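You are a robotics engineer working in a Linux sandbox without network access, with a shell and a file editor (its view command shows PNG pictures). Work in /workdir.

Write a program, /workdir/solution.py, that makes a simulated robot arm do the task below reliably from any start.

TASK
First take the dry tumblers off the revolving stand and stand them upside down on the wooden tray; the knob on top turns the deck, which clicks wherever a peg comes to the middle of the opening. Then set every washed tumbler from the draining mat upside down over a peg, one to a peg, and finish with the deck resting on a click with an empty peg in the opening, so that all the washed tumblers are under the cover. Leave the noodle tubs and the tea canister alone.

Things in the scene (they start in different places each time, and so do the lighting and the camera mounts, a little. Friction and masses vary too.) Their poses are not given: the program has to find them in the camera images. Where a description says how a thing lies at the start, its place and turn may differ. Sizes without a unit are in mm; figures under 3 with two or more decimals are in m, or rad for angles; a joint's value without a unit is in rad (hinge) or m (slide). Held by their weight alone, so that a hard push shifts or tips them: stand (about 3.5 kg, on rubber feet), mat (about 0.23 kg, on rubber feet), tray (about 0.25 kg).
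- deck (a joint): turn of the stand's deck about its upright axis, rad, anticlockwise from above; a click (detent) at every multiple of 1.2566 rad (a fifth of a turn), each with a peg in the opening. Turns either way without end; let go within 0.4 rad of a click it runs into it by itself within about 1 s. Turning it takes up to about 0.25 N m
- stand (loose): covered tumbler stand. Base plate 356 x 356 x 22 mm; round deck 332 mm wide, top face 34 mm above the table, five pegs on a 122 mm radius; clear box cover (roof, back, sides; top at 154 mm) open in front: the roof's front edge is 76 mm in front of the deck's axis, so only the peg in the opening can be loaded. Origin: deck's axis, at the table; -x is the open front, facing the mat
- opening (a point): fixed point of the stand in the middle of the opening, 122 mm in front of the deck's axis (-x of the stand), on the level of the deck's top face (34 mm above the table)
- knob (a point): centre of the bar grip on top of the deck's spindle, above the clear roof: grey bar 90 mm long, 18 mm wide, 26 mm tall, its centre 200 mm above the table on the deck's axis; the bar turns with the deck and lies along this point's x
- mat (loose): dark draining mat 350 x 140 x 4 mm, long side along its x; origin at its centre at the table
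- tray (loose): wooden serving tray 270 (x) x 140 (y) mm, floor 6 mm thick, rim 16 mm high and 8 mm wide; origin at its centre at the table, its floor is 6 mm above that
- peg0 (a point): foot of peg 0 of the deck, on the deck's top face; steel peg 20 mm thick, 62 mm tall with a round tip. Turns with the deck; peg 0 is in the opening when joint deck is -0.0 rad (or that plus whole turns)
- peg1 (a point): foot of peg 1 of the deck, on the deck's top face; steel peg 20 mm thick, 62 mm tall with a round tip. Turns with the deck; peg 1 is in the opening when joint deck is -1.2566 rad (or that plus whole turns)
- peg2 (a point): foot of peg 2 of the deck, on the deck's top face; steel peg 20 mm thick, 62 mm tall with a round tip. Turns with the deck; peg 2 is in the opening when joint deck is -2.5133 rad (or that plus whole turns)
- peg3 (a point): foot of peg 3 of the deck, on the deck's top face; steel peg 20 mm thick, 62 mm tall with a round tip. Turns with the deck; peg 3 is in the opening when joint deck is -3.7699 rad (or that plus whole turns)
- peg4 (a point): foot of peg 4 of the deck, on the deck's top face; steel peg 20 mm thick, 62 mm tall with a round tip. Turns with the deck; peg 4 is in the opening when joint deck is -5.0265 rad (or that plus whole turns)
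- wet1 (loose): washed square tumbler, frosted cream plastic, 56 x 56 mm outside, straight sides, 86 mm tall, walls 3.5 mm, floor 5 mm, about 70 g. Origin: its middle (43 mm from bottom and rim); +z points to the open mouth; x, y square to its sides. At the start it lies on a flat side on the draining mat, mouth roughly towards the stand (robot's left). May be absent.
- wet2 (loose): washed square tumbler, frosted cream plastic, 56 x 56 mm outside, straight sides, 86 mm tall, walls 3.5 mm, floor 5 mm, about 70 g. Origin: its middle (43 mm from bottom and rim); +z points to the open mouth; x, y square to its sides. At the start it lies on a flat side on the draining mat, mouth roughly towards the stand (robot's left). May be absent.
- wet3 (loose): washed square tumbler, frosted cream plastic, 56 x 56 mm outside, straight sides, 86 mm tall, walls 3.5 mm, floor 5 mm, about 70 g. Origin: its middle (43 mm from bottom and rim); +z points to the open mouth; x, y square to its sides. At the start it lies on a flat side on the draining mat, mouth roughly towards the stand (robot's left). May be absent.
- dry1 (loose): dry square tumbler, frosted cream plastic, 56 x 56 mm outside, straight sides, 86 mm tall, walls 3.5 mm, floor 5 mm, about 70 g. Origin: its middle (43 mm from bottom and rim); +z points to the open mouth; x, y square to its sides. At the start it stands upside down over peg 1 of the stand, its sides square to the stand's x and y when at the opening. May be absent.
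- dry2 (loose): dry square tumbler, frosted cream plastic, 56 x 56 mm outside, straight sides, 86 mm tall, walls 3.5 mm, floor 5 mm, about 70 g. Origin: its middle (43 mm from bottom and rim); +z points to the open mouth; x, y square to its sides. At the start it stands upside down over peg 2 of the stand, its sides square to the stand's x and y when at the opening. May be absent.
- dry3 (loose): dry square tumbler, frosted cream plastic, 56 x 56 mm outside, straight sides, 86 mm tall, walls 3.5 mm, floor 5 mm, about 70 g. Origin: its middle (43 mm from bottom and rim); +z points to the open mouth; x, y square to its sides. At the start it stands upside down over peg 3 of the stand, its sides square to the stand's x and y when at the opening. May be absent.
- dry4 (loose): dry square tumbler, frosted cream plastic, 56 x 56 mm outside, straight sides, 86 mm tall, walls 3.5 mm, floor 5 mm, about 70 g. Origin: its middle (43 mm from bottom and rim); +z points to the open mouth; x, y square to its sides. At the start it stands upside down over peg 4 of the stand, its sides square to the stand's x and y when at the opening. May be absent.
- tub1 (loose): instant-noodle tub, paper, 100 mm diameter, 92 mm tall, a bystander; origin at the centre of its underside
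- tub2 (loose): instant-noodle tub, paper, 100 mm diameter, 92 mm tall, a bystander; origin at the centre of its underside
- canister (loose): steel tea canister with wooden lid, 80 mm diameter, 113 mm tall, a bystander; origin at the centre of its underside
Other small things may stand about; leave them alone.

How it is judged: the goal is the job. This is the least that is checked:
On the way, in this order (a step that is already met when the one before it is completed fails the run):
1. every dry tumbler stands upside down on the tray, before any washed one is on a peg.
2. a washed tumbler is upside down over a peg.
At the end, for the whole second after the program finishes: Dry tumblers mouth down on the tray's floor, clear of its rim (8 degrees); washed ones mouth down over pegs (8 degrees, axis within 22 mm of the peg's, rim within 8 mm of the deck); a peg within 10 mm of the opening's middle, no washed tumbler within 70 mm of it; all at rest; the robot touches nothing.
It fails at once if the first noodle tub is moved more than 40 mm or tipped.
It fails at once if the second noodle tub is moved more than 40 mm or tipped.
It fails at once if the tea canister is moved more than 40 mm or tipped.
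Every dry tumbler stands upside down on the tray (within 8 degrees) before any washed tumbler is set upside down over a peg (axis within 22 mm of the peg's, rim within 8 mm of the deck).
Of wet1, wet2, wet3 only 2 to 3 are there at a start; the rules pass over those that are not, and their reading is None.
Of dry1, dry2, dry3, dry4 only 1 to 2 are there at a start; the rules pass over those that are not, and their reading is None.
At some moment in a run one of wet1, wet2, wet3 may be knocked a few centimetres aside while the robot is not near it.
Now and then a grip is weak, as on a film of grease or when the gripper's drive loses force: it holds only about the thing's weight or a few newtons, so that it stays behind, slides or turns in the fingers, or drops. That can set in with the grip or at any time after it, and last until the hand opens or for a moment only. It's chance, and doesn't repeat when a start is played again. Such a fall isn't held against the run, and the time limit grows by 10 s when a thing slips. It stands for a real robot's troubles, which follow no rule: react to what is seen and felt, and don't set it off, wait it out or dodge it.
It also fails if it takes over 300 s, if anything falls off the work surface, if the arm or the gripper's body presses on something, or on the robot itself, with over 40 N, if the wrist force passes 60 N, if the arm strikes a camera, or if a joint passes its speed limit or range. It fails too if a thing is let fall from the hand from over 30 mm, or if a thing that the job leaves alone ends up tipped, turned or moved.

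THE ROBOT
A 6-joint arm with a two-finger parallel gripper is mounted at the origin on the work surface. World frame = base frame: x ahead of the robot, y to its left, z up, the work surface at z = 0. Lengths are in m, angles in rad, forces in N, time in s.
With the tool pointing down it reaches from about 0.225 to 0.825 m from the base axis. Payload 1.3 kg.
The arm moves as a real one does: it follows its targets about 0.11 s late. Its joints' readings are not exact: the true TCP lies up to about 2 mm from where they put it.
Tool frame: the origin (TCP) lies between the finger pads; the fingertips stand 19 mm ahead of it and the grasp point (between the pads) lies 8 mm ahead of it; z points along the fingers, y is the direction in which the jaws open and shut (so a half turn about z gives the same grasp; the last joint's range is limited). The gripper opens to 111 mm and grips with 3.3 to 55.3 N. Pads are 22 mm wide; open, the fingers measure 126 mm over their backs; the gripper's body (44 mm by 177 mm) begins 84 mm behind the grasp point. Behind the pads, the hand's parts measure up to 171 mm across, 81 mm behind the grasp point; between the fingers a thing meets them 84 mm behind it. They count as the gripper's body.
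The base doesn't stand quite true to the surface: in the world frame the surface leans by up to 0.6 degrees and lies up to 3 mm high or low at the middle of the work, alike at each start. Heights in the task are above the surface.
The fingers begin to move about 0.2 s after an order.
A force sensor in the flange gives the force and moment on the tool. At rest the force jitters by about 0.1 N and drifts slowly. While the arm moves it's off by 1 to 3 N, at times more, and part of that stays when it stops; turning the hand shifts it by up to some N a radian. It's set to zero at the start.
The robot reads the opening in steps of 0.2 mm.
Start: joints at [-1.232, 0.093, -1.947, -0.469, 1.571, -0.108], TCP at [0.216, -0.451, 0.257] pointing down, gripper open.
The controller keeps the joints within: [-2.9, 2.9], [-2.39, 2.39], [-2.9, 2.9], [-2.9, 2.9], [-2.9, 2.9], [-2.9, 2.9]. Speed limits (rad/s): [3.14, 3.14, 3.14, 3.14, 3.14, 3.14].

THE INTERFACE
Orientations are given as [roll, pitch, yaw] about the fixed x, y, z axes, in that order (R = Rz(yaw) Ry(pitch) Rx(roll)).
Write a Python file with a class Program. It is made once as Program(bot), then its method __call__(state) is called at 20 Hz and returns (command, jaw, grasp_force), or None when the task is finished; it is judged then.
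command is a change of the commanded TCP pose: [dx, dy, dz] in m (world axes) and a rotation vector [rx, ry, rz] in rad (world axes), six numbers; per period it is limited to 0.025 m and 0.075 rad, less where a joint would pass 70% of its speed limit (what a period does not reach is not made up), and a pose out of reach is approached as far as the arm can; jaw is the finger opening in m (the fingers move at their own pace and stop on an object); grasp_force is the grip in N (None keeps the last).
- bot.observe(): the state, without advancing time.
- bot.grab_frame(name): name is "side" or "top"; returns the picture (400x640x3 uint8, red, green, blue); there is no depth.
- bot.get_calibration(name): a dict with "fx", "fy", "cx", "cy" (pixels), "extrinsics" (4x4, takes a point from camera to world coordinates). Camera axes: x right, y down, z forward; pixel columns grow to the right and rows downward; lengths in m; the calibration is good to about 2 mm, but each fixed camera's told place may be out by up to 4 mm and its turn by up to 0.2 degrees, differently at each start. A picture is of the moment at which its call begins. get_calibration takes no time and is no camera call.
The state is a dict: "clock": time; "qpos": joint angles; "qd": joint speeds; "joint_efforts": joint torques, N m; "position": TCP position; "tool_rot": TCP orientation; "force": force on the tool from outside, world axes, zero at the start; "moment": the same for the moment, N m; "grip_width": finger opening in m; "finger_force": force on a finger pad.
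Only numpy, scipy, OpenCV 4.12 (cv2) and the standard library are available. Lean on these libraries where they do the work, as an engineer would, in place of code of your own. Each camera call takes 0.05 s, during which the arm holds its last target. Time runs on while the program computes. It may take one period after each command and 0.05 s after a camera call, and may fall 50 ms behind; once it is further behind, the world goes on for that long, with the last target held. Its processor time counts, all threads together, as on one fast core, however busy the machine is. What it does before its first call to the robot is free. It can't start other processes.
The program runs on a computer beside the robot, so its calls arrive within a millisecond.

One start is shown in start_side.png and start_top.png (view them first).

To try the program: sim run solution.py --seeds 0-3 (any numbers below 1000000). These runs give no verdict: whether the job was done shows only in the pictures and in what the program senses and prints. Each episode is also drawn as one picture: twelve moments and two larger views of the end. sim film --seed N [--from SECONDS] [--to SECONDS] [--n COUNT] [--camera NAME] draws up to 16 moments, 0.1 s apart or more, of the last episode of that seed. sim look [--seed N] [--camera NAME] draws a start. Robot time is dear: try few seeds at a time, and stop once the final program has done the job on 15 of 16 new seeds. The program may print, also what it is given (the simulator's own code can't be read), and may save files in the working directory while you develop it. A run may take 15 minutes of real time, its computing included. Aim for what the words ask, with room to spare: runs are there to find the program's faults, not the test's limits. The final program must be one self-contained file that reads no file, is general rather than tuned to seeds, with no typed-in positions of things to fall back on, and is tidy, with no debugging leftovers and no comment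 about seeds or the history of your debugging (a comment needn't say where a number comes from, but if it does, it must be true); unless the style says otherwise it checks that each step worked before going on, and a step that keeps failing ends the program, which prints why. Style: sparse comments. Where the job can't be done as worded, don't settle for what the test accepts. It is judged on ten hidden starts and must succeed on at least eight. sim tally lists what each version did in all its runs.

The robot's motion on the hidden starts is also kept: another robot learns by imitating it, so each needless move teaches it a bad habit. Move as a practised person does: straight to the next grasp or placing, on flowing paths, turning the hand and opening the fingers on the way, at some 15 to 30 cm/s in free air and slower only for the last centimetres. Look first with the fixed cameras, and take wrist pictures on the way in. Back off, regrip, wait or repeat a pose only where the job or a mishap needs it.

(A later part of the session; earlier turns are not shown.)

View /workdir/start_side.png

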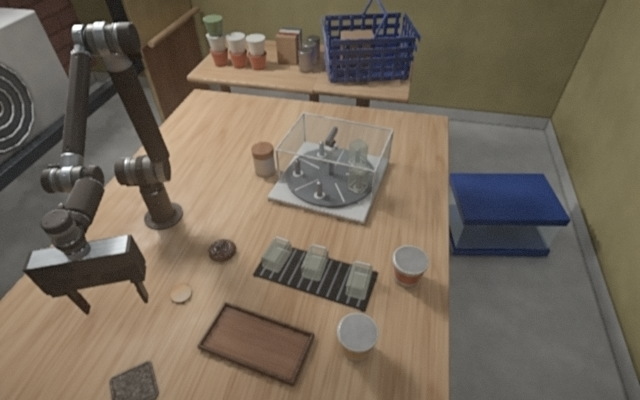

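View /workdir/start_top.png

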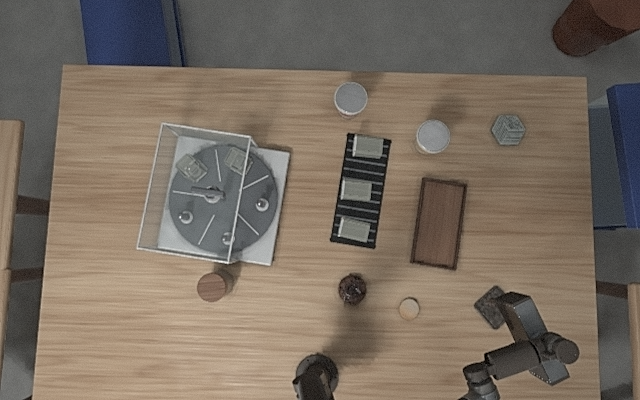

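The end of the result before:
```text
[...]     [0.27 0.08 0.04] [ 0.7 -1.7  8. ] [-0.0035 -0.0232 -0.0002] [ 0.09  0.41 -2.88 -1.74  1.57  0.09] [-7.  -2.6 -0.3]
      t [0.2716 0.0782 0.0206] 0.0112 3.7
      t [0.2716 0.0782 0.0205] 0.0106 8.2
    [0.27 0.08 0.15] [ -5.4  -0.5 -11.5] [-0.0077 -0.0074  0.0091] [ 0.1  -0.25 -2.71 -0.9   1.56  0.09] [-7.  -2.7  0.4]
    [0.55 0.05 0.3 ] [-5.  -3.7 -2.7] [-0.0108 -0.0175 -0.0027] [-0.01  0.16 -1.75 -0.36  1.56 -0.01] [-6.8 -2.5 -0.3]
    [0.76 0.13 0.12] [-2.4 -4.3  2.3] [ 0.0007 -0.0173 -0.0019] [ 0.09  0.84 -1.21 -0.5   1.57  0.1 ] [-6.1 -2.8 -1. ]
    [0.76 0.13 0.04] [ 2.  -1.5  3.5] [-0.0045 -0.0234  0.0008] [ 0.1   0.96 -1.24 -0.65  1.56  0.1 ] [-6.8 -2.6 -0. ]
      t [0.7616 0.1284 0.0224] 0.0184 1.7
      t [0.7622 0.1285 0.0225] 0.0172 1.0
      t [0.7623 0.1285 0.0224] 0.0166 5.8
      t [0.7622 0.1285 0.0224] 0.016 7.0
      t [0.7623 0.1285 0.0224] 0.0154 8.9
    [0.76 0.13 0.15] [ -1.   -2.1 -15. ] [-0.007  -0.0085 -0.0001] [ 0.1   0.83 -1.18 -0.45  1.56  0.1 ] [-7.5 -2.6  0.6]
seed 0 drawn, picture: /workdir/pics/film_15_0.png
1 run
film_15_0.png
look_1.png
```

```bash
cd /workdir; cat > fk.py <<'E'
import pickle,numpy as np,cv2
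from scipy.spatial.transform import Rotation as Ro
from scipy.optimize import least_squares
np.set_printoptions(precision=4,suppress=True,linewidth=160)
log,pics=pickle.load(open('data/probe.pkl','rb'))
for l in log[:14]: print(l[0]['clock'],l[0]['position'],l[0]['tool_rot'],l[0]['force'])
Q=np.array([l[0]['qpos'] for l in log]);P=np.array([l[0]['position'] for l in log]);R=Ro.from_euler('xyz',[l[0]['tool_rot'] for l in log])
# product of exponentials, free axes
def fk(x,Q):
    Rr=Ro.identity(len(Q));p=np.zeros((len(Q),3))
    for i in range(6):
        p=p+Rr.apply(x[18+3*i:21+3*i]); w=x[3*i:3*i+3]; w=w/np.linalg.norm(w); Rr=Rr*Ro.from_rotvec(Q[:,i:i+1]*w)
    return p+Rr.apply(x[36:39]),Rr*Ro.from_rotvec(x[39:42])
best=None
rng=np.random.default_rng(0)
for t in range(12):
    x0=np.r_[0,0,1,0,1,0,0,-1,0,0,rng.choice([-1,1]),0,rng.normal(size=6),np.zeros(21),rng.normal(size=3)]
    def f(x):
        p,r=fk(x,Q[::8]);return np.r_[(p-P[::8]).ravel(),.3*(r*R[::8].inv()).as_rotvec().ravel(),1e-4*x[18:39]]
    r=least_squares(f,x0,max_nfev=60)
    if best is None or r.cost<best.cost: best=r
x=best.x;print(best.cost,np.abs(best.fun).max());w=x[:18].reshape(6,3);print(w/np.linalg.norm(w,axis=1)[:,None]);print(x[18:39].reshape(7,3));print(Ro.from_rotvec(x[39:]).as_matrix())
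F=np.array([l[0]['force'] for l in log]);M=R.as_matrix();n=330
A=np.concatenate([M,np.tile(np.eye(3),(len(M),1,1))],2)[:n].reshape(-1,6);b=np.linalg.lstsq(A,F[:n].ravel(),rcond=None)[0];print(b,(A@b-F[:n].ravel()).std())
print([round(l[0]['grip_width'],4) for l in log if l[3]==0][:40])
C=np.array([l[1] for l in log])
for i in range(10,90,4): print(C[i],P[i],F[i]-M[i]@b[:3]-b[3:])
cv2.imwrite('z1.png',np.vstack([np.hstack([p[1]['top'],p[1]['side']]) for p in pics[1:6]])[...,::-1])
E
python3 fk.py
```

View /workdir/z1.png

```text
0.0 [ 0.2154 -0.4491  0.2496] [-3.1371  0.0227 -1.1247] [0. 0. 0.]
0.05 [ 0.2155 -0.4493  0.2501] [-3.1372  0.0215 -1.1247] [0.2672 0.0201 0.6381]
0.1 [ 0.2154 -0.4489  0.2494] [-3.1369  0.0236 -1.1247] [-0.095  -0.0907 -0.3542]
0.15 [ 0.2155 -0.4492  0.2498] [-3.1371  0.0222 -1.1247] [-0.011   0.2009  0.2348]
0.2 [ 0.2155 -0.4493  0.25  ] [-3.1372  0.0217 -1.1247] [-0.6006  0.1782  0.359 ]
0.25 [ 0.2154 -0.449   0.2494] [-3.137   0.0234 -1.1247] [-0.2893 -0.158  -0.593 ]
0.3 [ 0.2155 -0.4492  0.2499] [-3.1371  0.0221 -1.1247] [-0.4639 -0.2462  0.297 ]
0.35 [ 0.2156 -0.4493  0.25  ] [-3.1371  0.0218 -1.1247] [-0.1508  0.009   0.4078]
0.4 [ 0.2154 -0.4492  0.2497] [-3.1373  0.0226 -1.1247] [-0.3216 -0.0239 -0.0701]
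0.45 [ 0.2156 -0.4493  0.25  ] [-3.1372  0.0217 -1.1247] [ 0.0586 -0.3039  0.367 ]
0.5 [ 0.2155 -0.4493  0.2499] [-3.1372  0.0221 -1.1247] [-0.242  -0.2405  0.0389]
0.55 [ 0.2155 -0.4492  0.2498] [-3.1372  0.0226 -1.1247] [-0.2912 -0.2595 -0.4324]
0.6 [ 0.2156 -0.4493  0.25  ] [-3.1372  0.0217 -1.1247] [-0.189  -0.3258  0.0387]
0.65 [ 0.2155 -0.4492  0.2499] [-3.1372  0.0222 -1.1247] [-0.062  -0.189  -0.3115]
1.689059765856154e-09 4.105899997348108e-05
[[-0. -0.  1.]
 [-0.  1.  0.]
 [ 0. -1. -0.]
 [-0.  1.  0.]
 [-0. -0.  1.]
 [-0. -1. -0.]]
[[-0.      0.      0.103 ]
 [ 0.      0.0134  0.103 ]
 [ 0.      0.0134  0.4106]
 [-0.      0.0134  0.3373]
 [-0.      0.0134  0.0791]
 [-0.     -0.1024  0.0791]
 [-0.     -0.1024 -0.    ]]
[[-0. -1. -0.]
 [-0.  0. -1.]
 [ 1. -0. -0.]]
[-5.8173 -4.0869  1.0359 -1.3125 -6.9464  0.8596] 0.44945211458938505
[0.08, 0.08, 0.08, 0.08, 0.08, 0.0766, 0.0701, 0.0628, 0.0549, 0.0471, 0.0392, 0.0313, 0.0232, 0.0154, 0.0075, 0.0026, 0.0008, 0.0004, 0.0004, 0.0004, 0.0004, 0.0004, 0.0004, 0.0004, 0.0004, 0.0004, 0.0004, 0.0004, 0.0004, 0.0004, 0.0004, 0.0004, 0.0004, 0.0004, 0.0004, 0.0004, 0.0004, 0.0004, 0.0004, 0.0004]
[ 0.2156 -0.4486  0.2497] [ 0.2155 -0.4493  0.2499] [-0.1018 -0.3262  0.0689]
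[ 0.22   -0.4377  0.2504] [ 0.2154 -0.4489  0.2511] [-0.5976  0.0334 -1.2191]
[ 0.2297 -0.4137  0.2519] [ 0.2224 -0.4356  0.2578] [-0.3175 -0.6163 -0.3883]
[ 0.244  -0.3784  0.2542] [ 0.2329 -0.4077  0.2606] [-0.0353 -0.4137 -0.3046]
[ 0.2621 -0.3335  0.2571] [ 0.2493 -0.3698  0.2642] [-1.1235 -0.5234 -0.1392]
[ 0.2834 -0.2808  0.2605] [ 0.2686 -0.3226  0.2674] [ 0.2221  0.6955 -0.0592]
[ 0.3071 -0.2219  0.2643] [ 0.2908 -0.268   0.2712] [-0.0955 -0.2676 -0.1087]
[ 0.3327 -0.1587  0.2684] [ 0.3153 -0.2078  0.2752] [ 0.5082 -0.5333  0.04  ]
[ 0.3593 -0.0929  0.2727] [ 0.3411 -0.1437  0.2792] [-0.1336 -0.2734  1.2486]
[ 0.3862 -0.0262  0.277 ] [ 0.3644 -0.0761  0.2812] [0.0171 1.0054 1.016 ]
[0.4128 0.0397 0.2812] [ 0.3903 -0.0101  0.2858] [-0.5148 -0.1656 -0.331 ]
[0.4383 0.1029 0.2853] [0.4158 0.0545 0.2897] [-0.069   0.8086 -0.9835]
[0.4621 0.1617 0.2891] [0.4411 0.1172 0.2944] [ 0.5826 -0.735   0.4125]
[0.4834 0.2145 0.2925] [0.4644 0.1756 0.2988] [0.8295 1.0598 0.4926]
[0.5015 0.2594 0.2954] [0.4847 0.2262 0.3022] [ 0.1827 -0.3764 -0.4051]
[0.5157 0.2947 0.2977] [0.5017 0.2686 0.305 ] [ 0.6446  0.589  -0.6382]
[0.5254 0.3186 0.2993] [0.5146 0.3011 0.3071] [ 0.0721 -0.1627  0.2394]
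[0.5298 0.3295 0.3   ] [0.5236 0.3216 0.3085] [ 0.2716 -0.1306 -0.5287]
[0.53 0.33 0.3 ] [0.5281 0.3294 0.3082] [-0.0198  0.1254 -0.0121]
[0.53 0.33 0.3 ] [0.5298 0.3289 0.3079] [0.1741 0.1175 0.0407]
```

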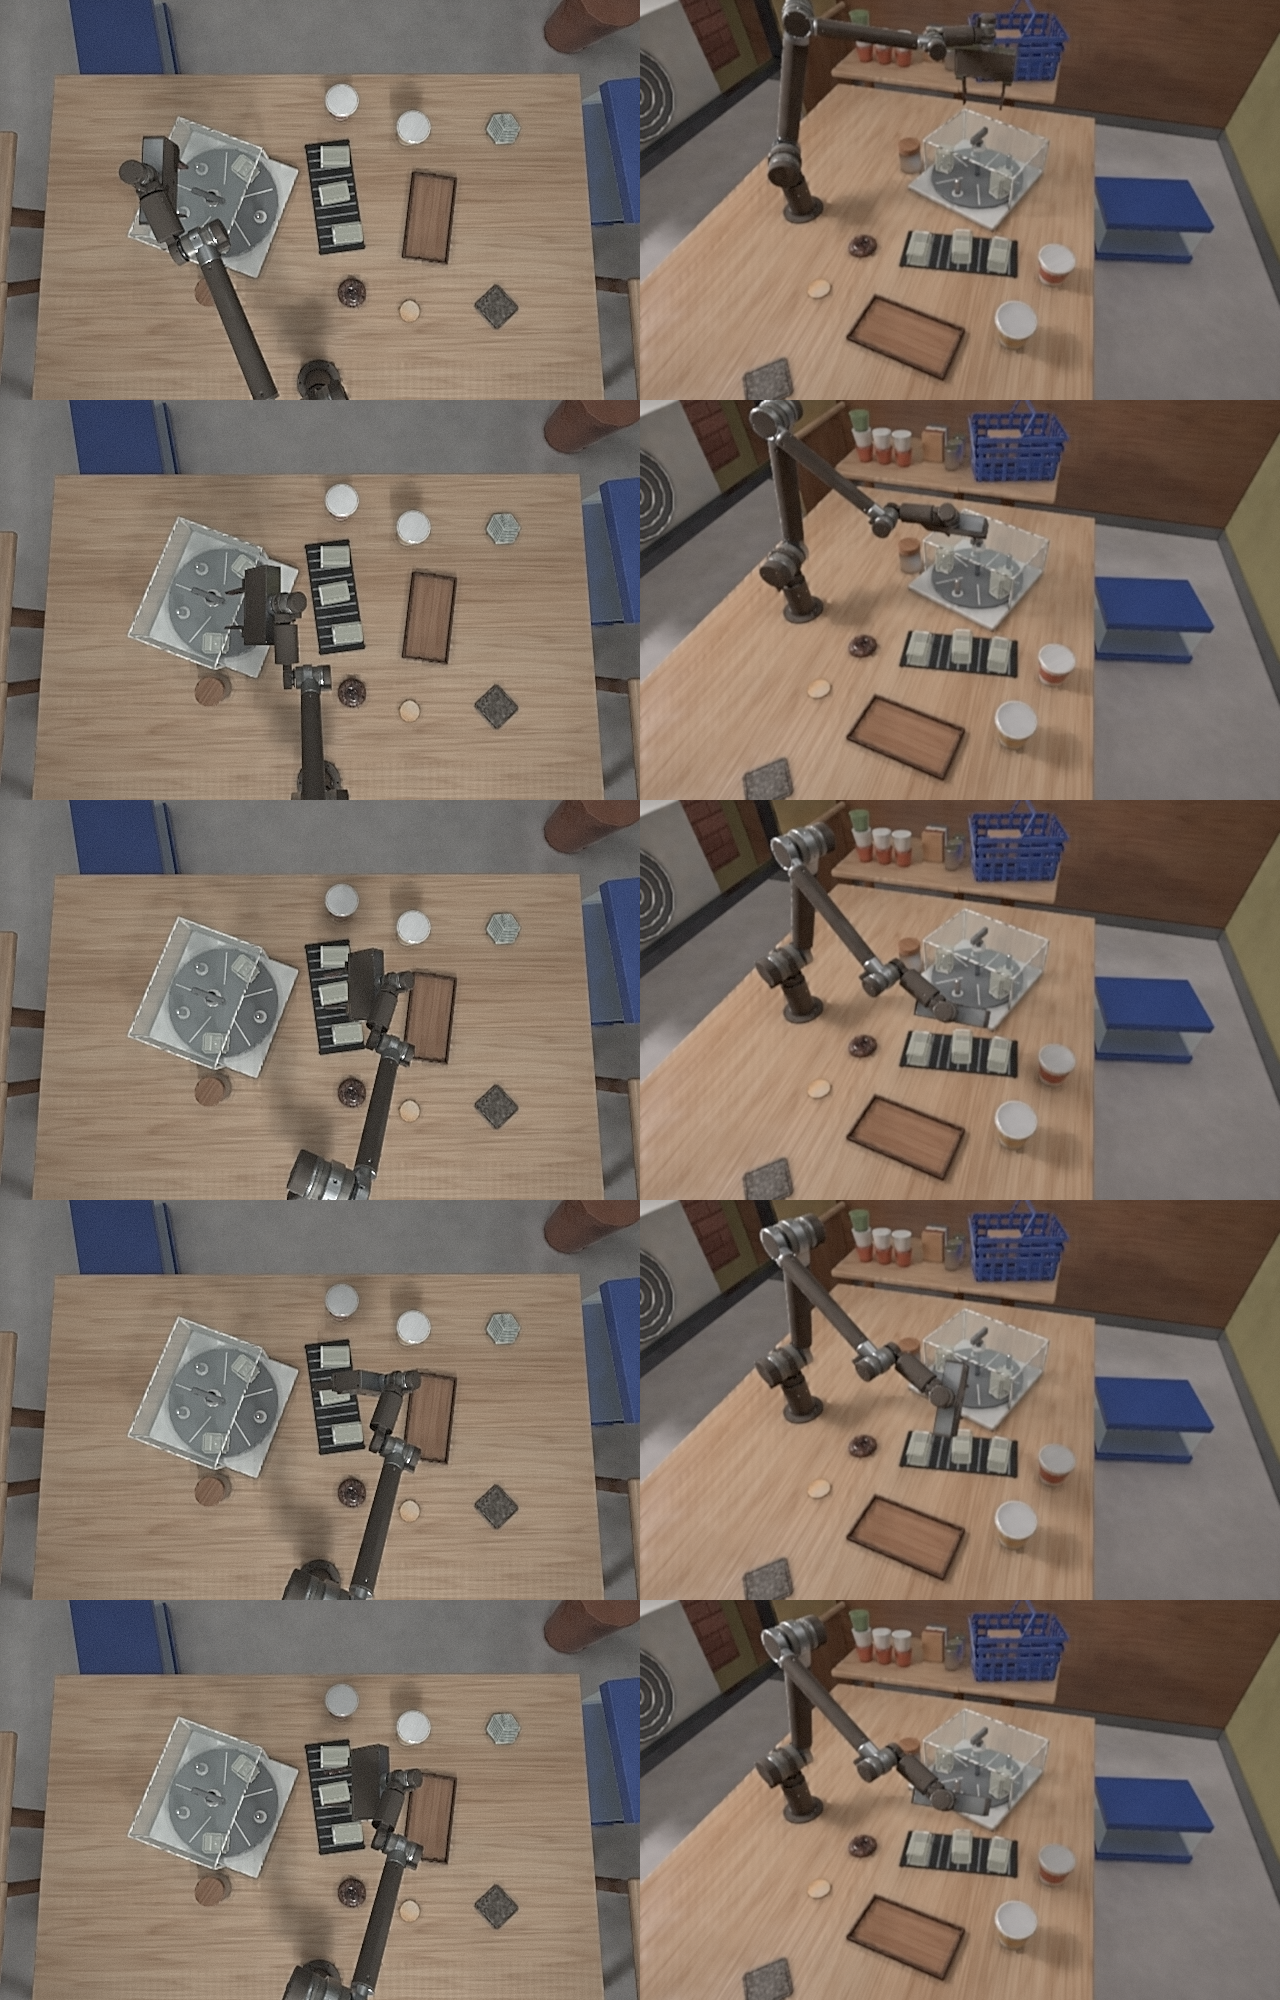

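```bash
cd /workdir; cat > common.py <<'E'
import pickle,numpy as np,cv2
np.set_printoptions(precision=3,suppress=True,linewidth=170)
def load(s): return pickle.load(open(f'/workdir/data/s{s}.pkl','rb'))
def z(im,k): return cv2.resize(im,None,fx=k,fy=k,interpolation=cv2.INTER_CUBIC)
def save(f,im): cv2.imwrite(f,np.clip(im,0,255).astype(np.uint8)[...,::-1] if im.ndim==3 else np.clip(im,0,255).astype(np.uint8))
E
python3 - <<'E'
from common import *
rows=[]
for s in (0,1,4,6,10):
    d=load(s);r=[]
    for n,sl in (('top',np.s_[100:290,120:470]),('side',np.s_[110:300,240:440])):
        im=cv2.GaussianBlur(d[n][0].astype(np.float32),(0,0),.8)[sl]+8
        l=np.log(im); a=l[...,0]-l[...,1]; b=l[...,1]-l[...,2]
        r.append(z(np.dstack([128+a*900,128+(b-1.3*a)*900,128-b*900]),2))
        r.append(z(np.dstack([(b-1.3*a)*1800+60]*3),2)[:,:])
    rows.append(np.hstack(r))
save('z1.png',np.vstack(rows))
for s in range(12):
    d=load(s);f=np.array(d['top']).astype(float);print(s,f.std(0,ddof=1).mean(),np.array(d['side']).astype(float).std(0,ddof=1).mean(),f.mean((1,2,3)))
d=load(0);im=np.mean(d['top'],0)
for nm,(u,v) in dict(tum=(335,157),tum2=(334,193),dry=(243,168),dry2=(213,243),deck=(255,200),deckc=(200,170),plate=(285,175),platec=(160,232),wood=(380,200),woodc=(155,190),mat=(335,215),tray=(430,215)).items(): print(nm,im[v-1:v+2,u-1:u+2].mean((0,1)))
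E
```

View /workdir/z1.png

```text
0 2.783112750958986 1.5550496112816805 [113.303 113.302 113.303 113.301]
1 2.7981198517616144 1.548349967196205 [115.01  115.001 115.005 115.011]
2 2.8894393842983144 1.5238811179173675 [103.133 103.132 103.138 103.133]
3 2.848279525080318 1.5419854903886092 [106.832 106.824 106.827 106.818]
4 2.8032956493008276 1.491084605376996 [109.206 109.201 109.204 109.211]
5 2.9765886880318466 1.5168122047878205 [99.459 99.461 99.457 99.459]
6 2.915607229897547 1.520038296577836 [103.307 103.298 103.303 103.3  ]
7 2.78899015668572 1.5286491919552567 [111.675 111.664 111.67  111.665]
8 2.9160980480079495 1.5241463843130822 [101.007 101.01  101.015 101.01 ]
9 2.8441623563724 1.4737706126046566 [108.741 108.737 108.741 108.736]
10 2.877806071056423 1.4531852925742093 [101.432 101.429 101.438 101.431]
11 2.930819982480926 1.6519569450561316 [113.687 113.823 113.832 113.832]
tum [144.528 147.444 137.056]
tum2 [144.778 147.667 137.139]
dry [135.5   140.139 133.861]
dry2 [142.556 147.667 141.   ]
deck [80.972 83.889 84.   ]
deckc [110.361 115.611 115.   ]
plate [159.528 162.278 159.194]
platec [179.806 184.778 182.028]
wood [152.333 129.5   108.278]
woodc [142.167 138.361 129.889]
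mat [100.611 102.611 102.611]
tray [126.306 100.917  82.833]
```

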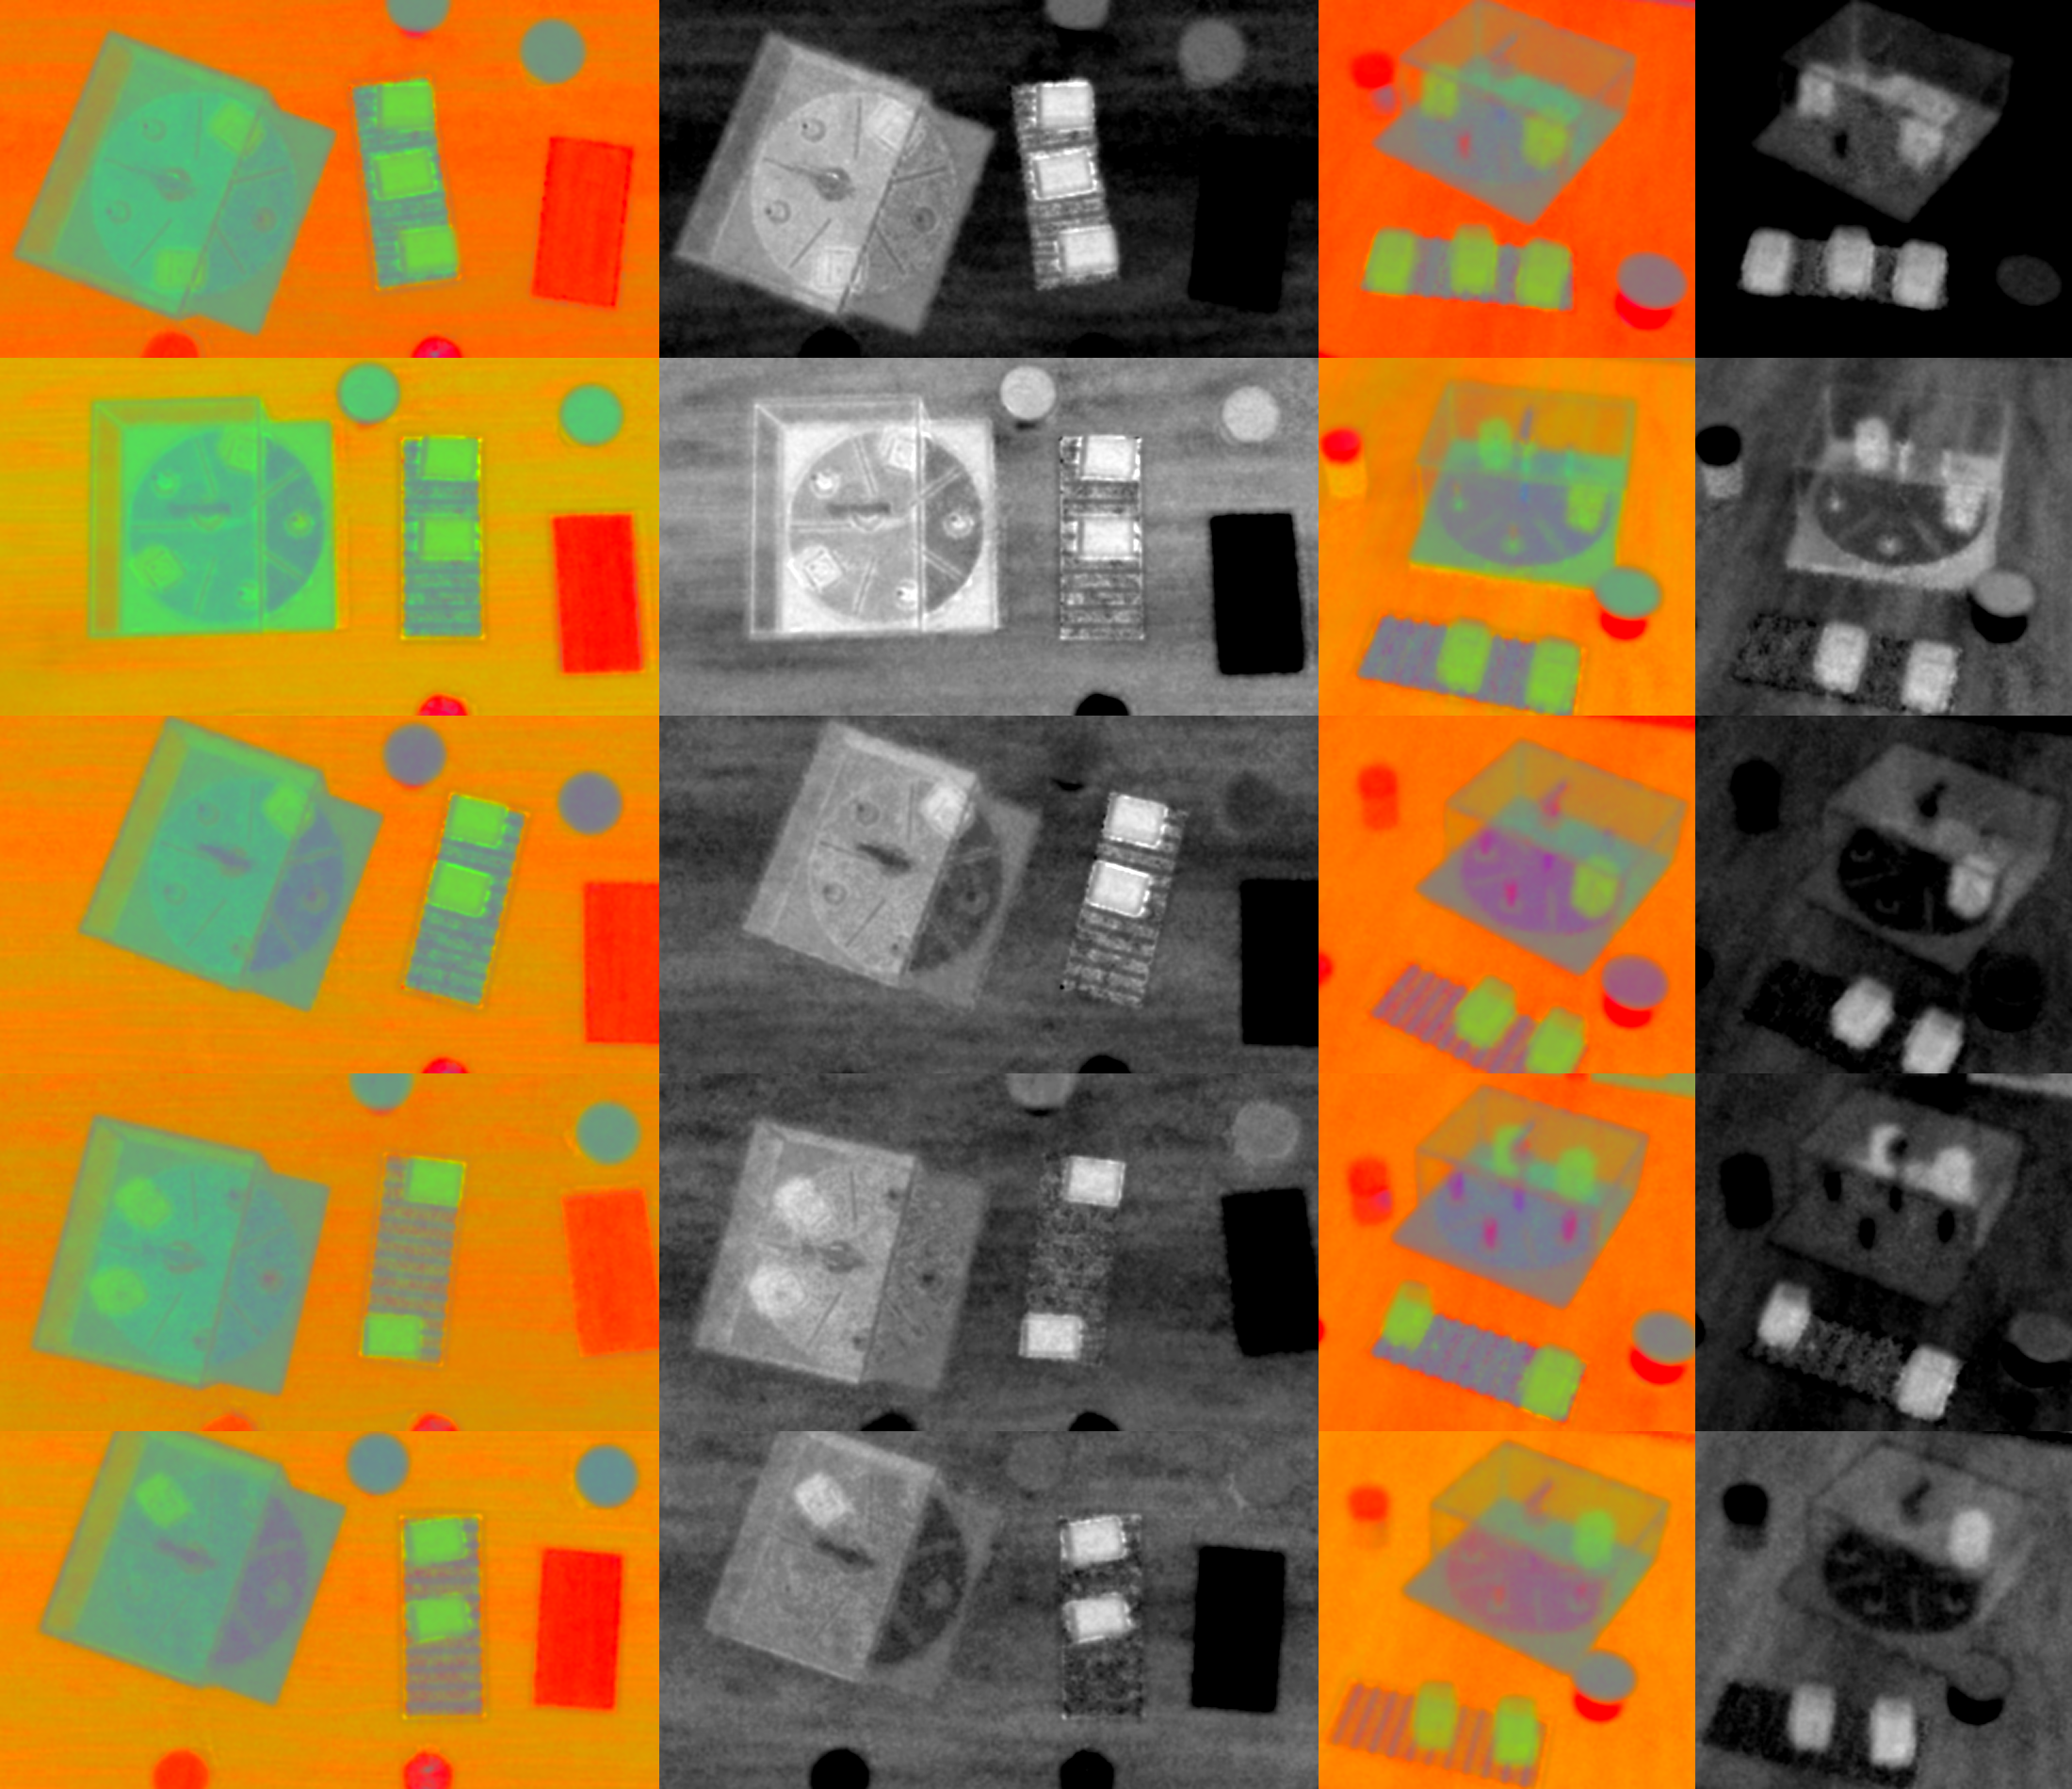

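```bash
cd /workdir; cat >> common.py <<'E'
def proj(c,P):
    E=c['extrinsics'];q=(np.asarray(P,float)-E[:3,3])@E[:3,:3];return q[...,:2]/q[...,2:]*[c['fx'],c['fy']]+[c['cx'],c['cy']]
def samp(im,uv): return cv2.remap(im,uv.astype(np.float32),None,cv2.INTER_CUBIC)
E
python3 - <<'E'
from common import *
rows=[]
for s in (0,1,4,6,9):
    d=load(s);r=[]
    for n,sl in (('top',np.s_[90:300,120:500]),('side',np.s_[100:310,220:460])):
        im=cv2.GaussianBlur(d[n][0].astype(np.float32),(0,0),.8)
        X,Y=np.meshgrid(np.arange(.3,.8,.004),np.arange(-.45,.55,.004));o=samp(im,proj(d[n+'_cal'],np.dstack([X,Y,0*X]))).reshape(-1,3)
        a=(o[:,0]-o[:,1])/o[:,1];wood=np.median(o,0);aw=np.median(a)
        gr=o[(a<aw-.12)];white=np.median(gr[gr.sum(1)>np.percentile(gr.sum(1),80)],0)
        nn=np.cross(white,wood);nn/=nn[1];print(s,n,wood,white,nn)
        r.append(z((im@nn)[sl]*25+80,2))
    rows.append(np.hstack(r))
save('z1.png',np.vstack(rows))
d=load(9);im=np.mean(d['top'],0).astype(np.float32)
X,Y=np.meshgrid(np.arange(.3,.75,.0005),np.arange(.6,.1,-.0005))
save('z2.png',np.hstack([samp(im,proj(d['top_cal'],np.dstack([X,Y,0*X+h]))) for h in (.034,.154)]))
log,pics=pickle.load(open('data/probe.pkl','rb'))
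save('z3.png',np.hstack([z(np.mean(load(1)['side'],0)[150:330,0:180],5),z(pics[1][1]['side'][0:180,250:430],5)]))
E
```

View /workdir/z1.png

View /workdir/z2.png

View /workdir/z3.png

```text
0 top [134.09  119.984 107.803] [169.11  171.653 168.166] [-0.387  1.    -0.631]
<stdin>:8: RuntimeWarning: invalid value encountered in divide
Traceback (most recent call last):
  File "<stdin>", line 9, in <module>
IndexError: index -1 is out of bounds for axis 0 with size 0
```

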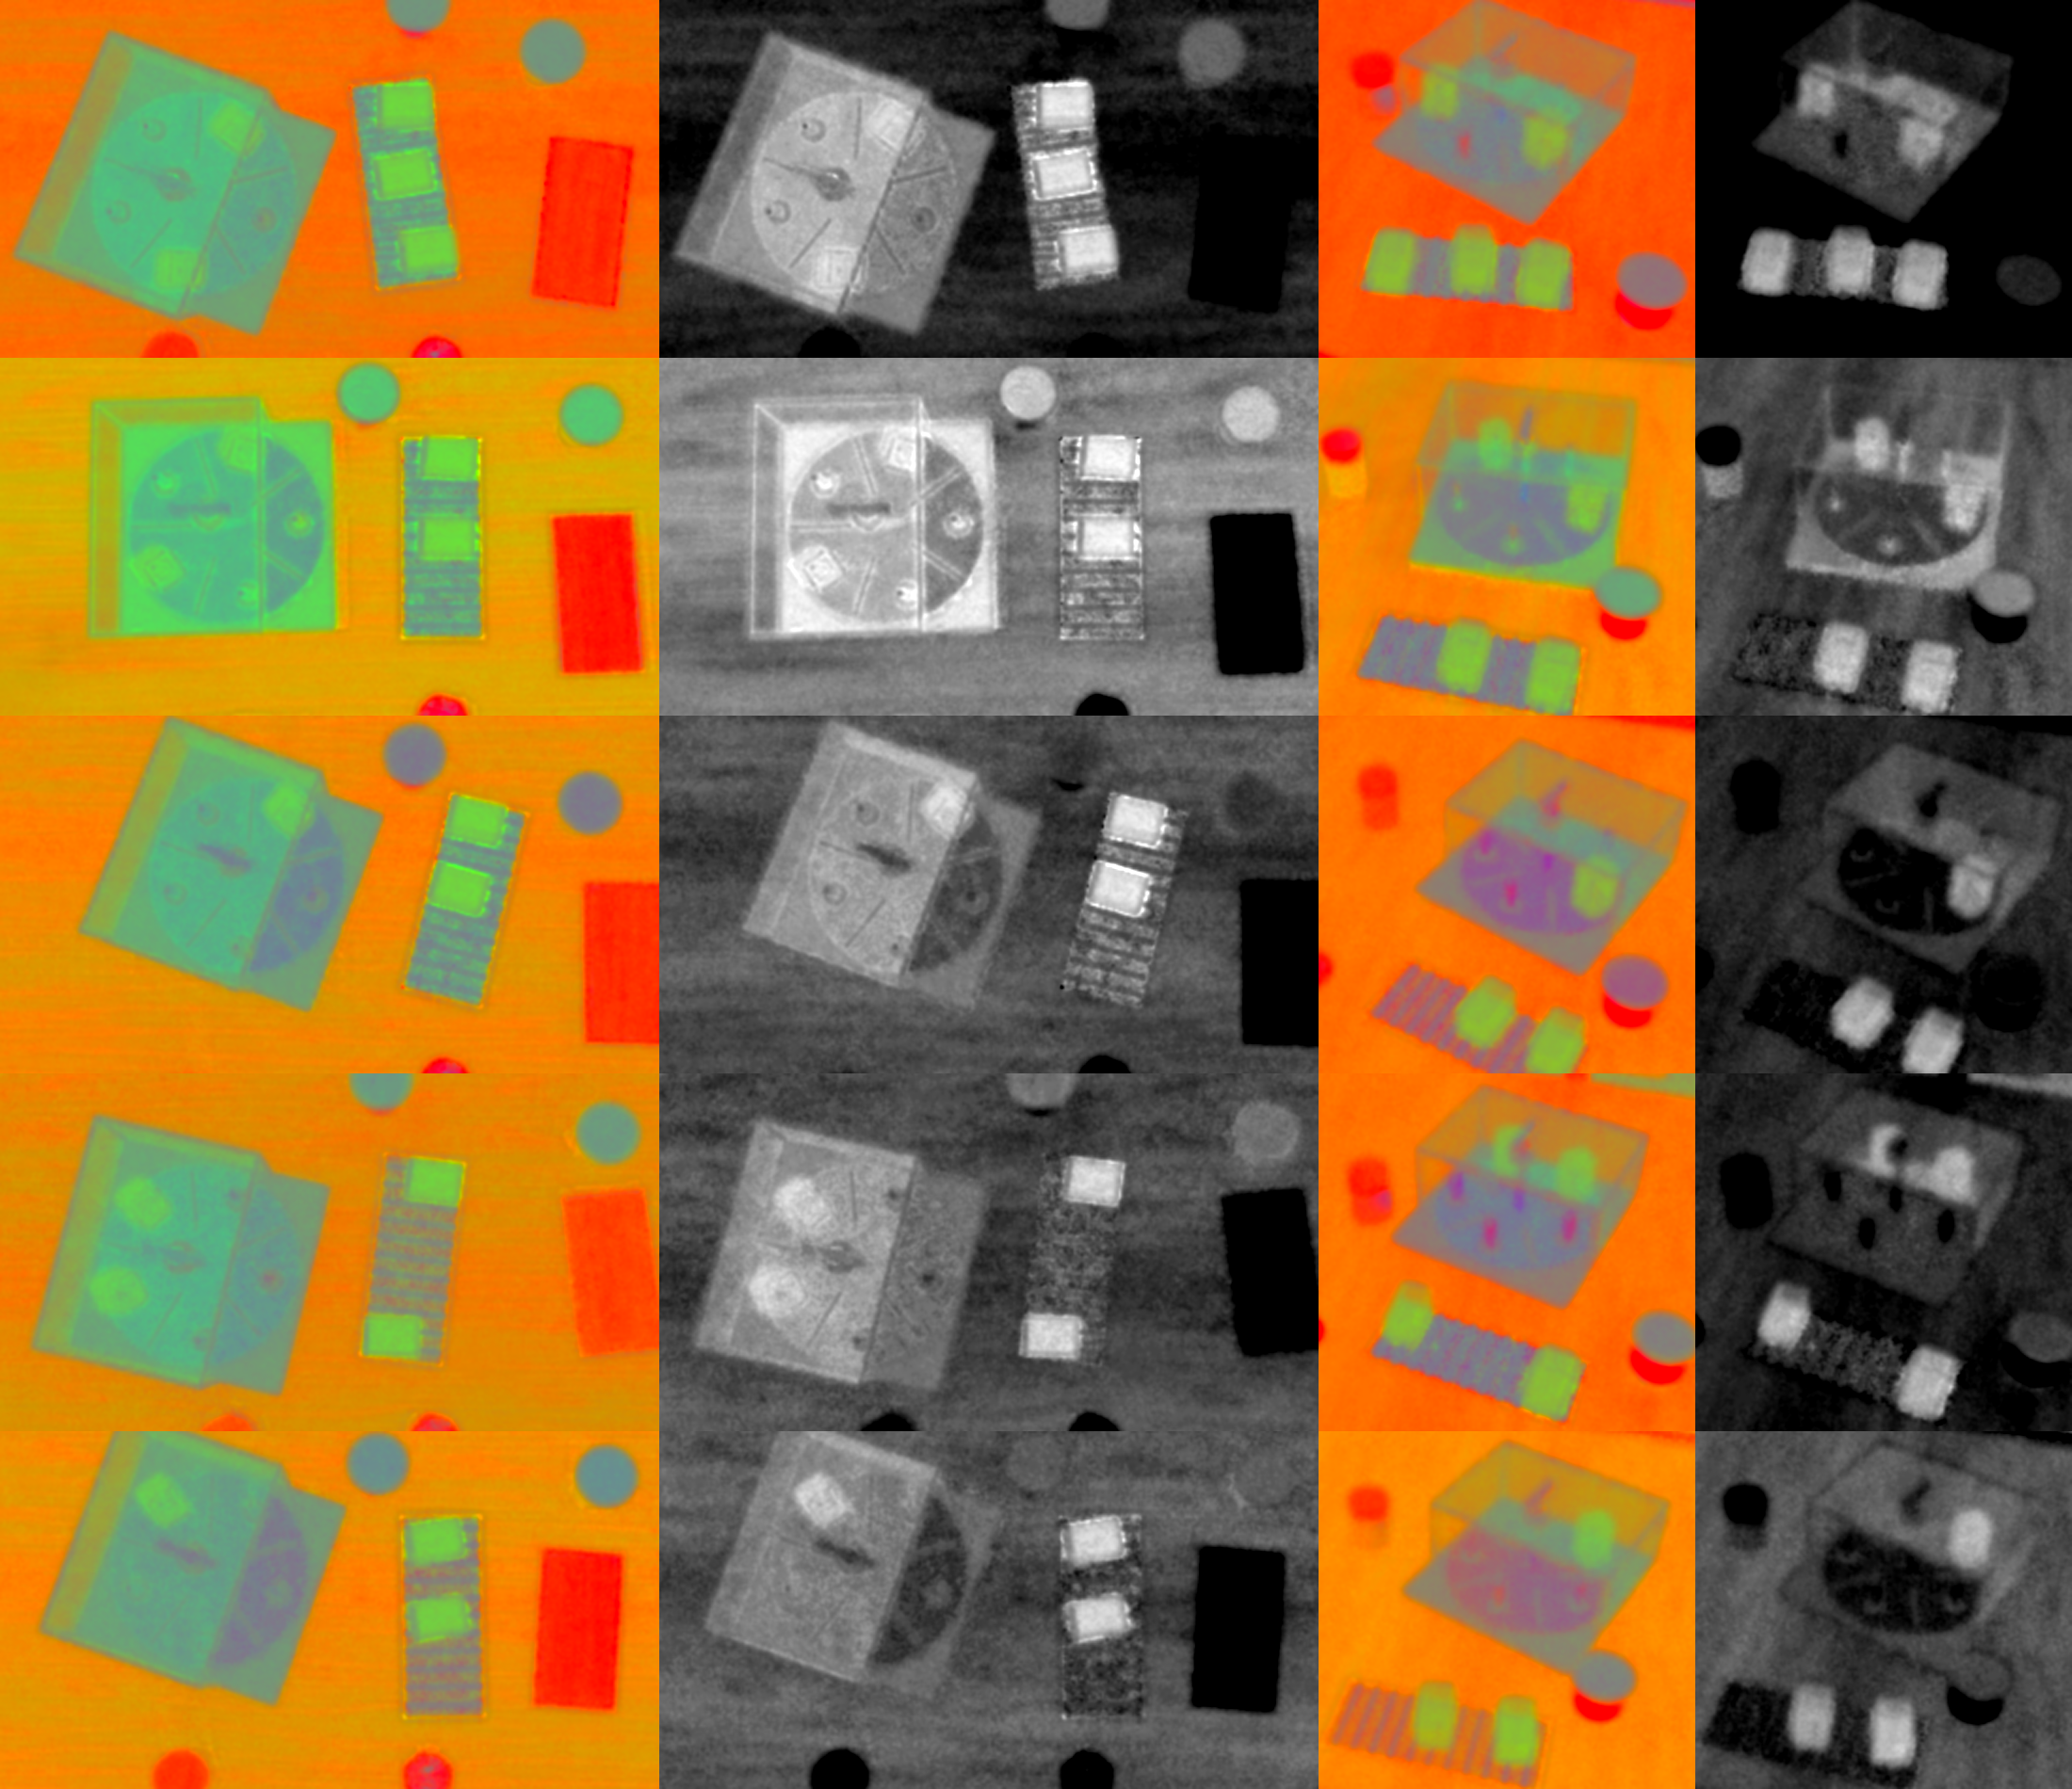

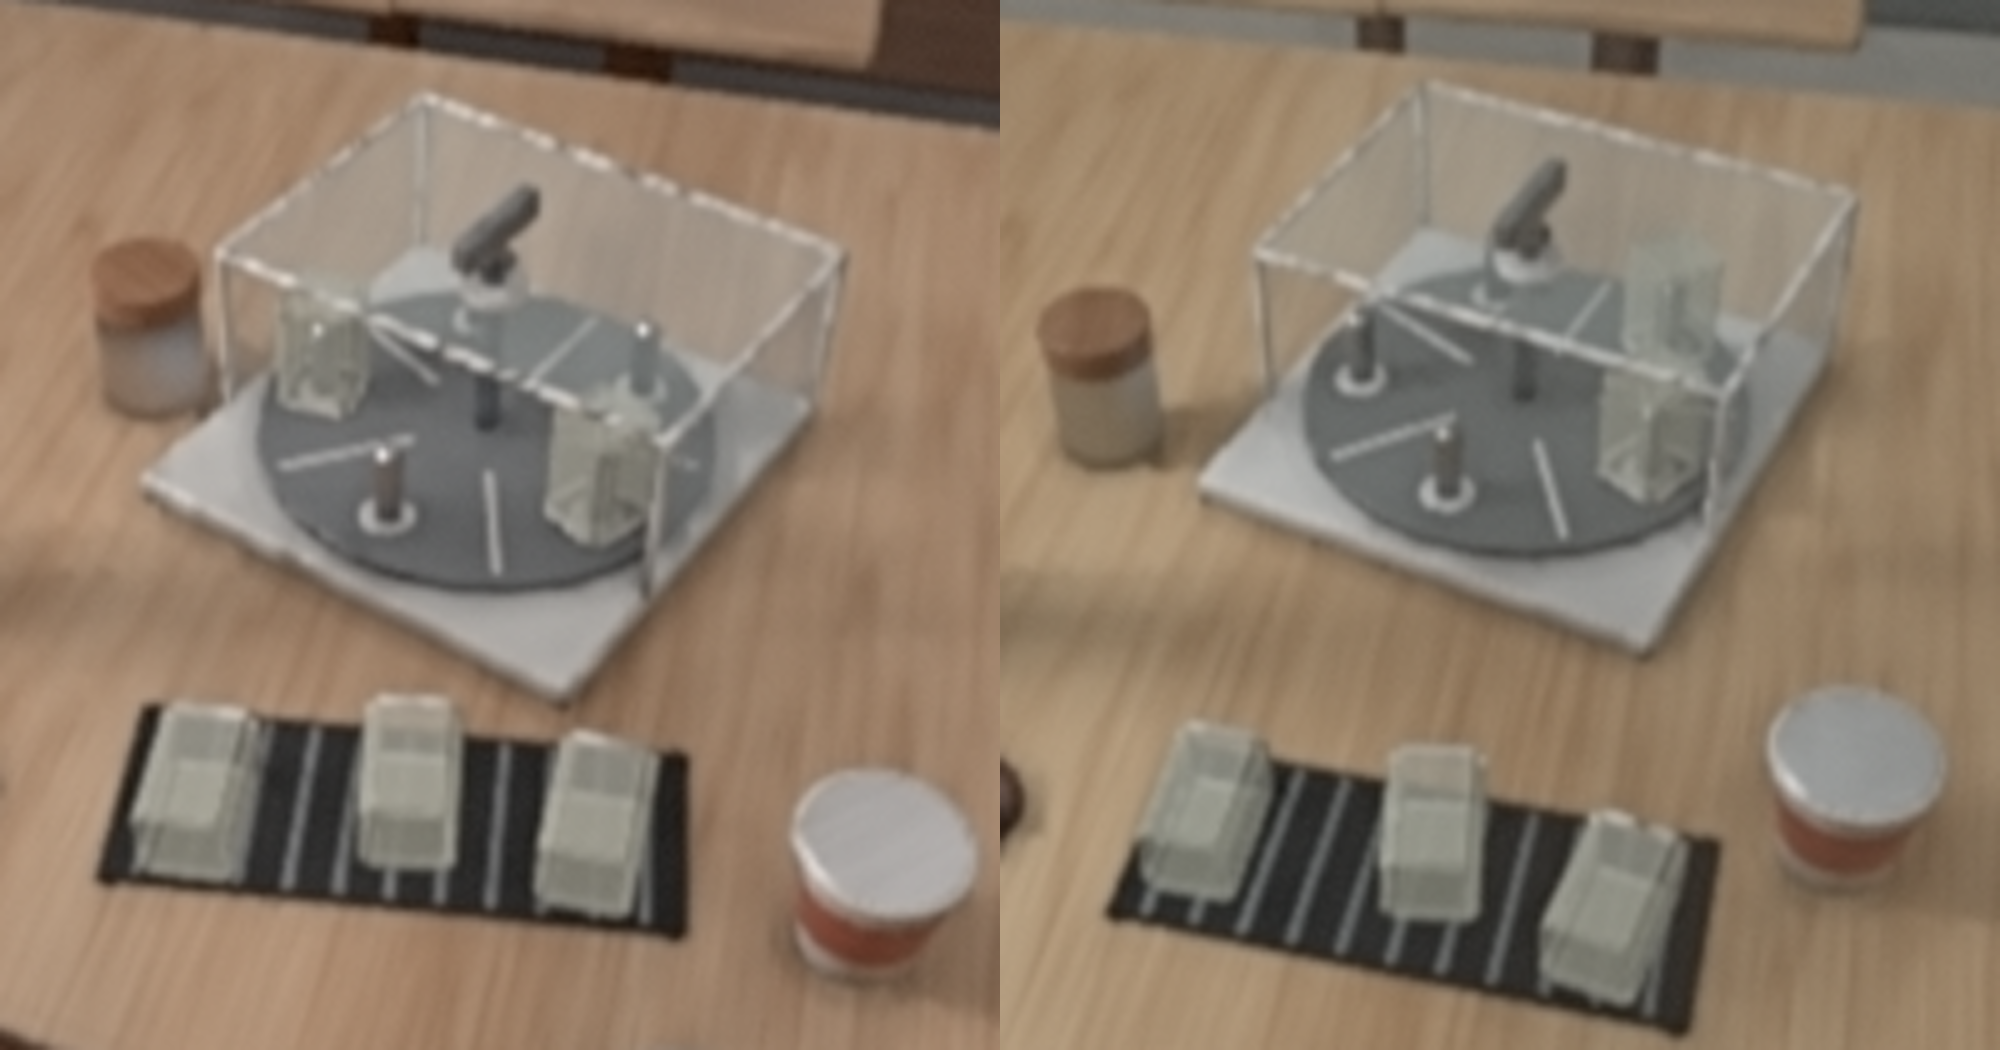

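```text
The path /workdir/z3.png does not exist. Please provide a valid path.
```

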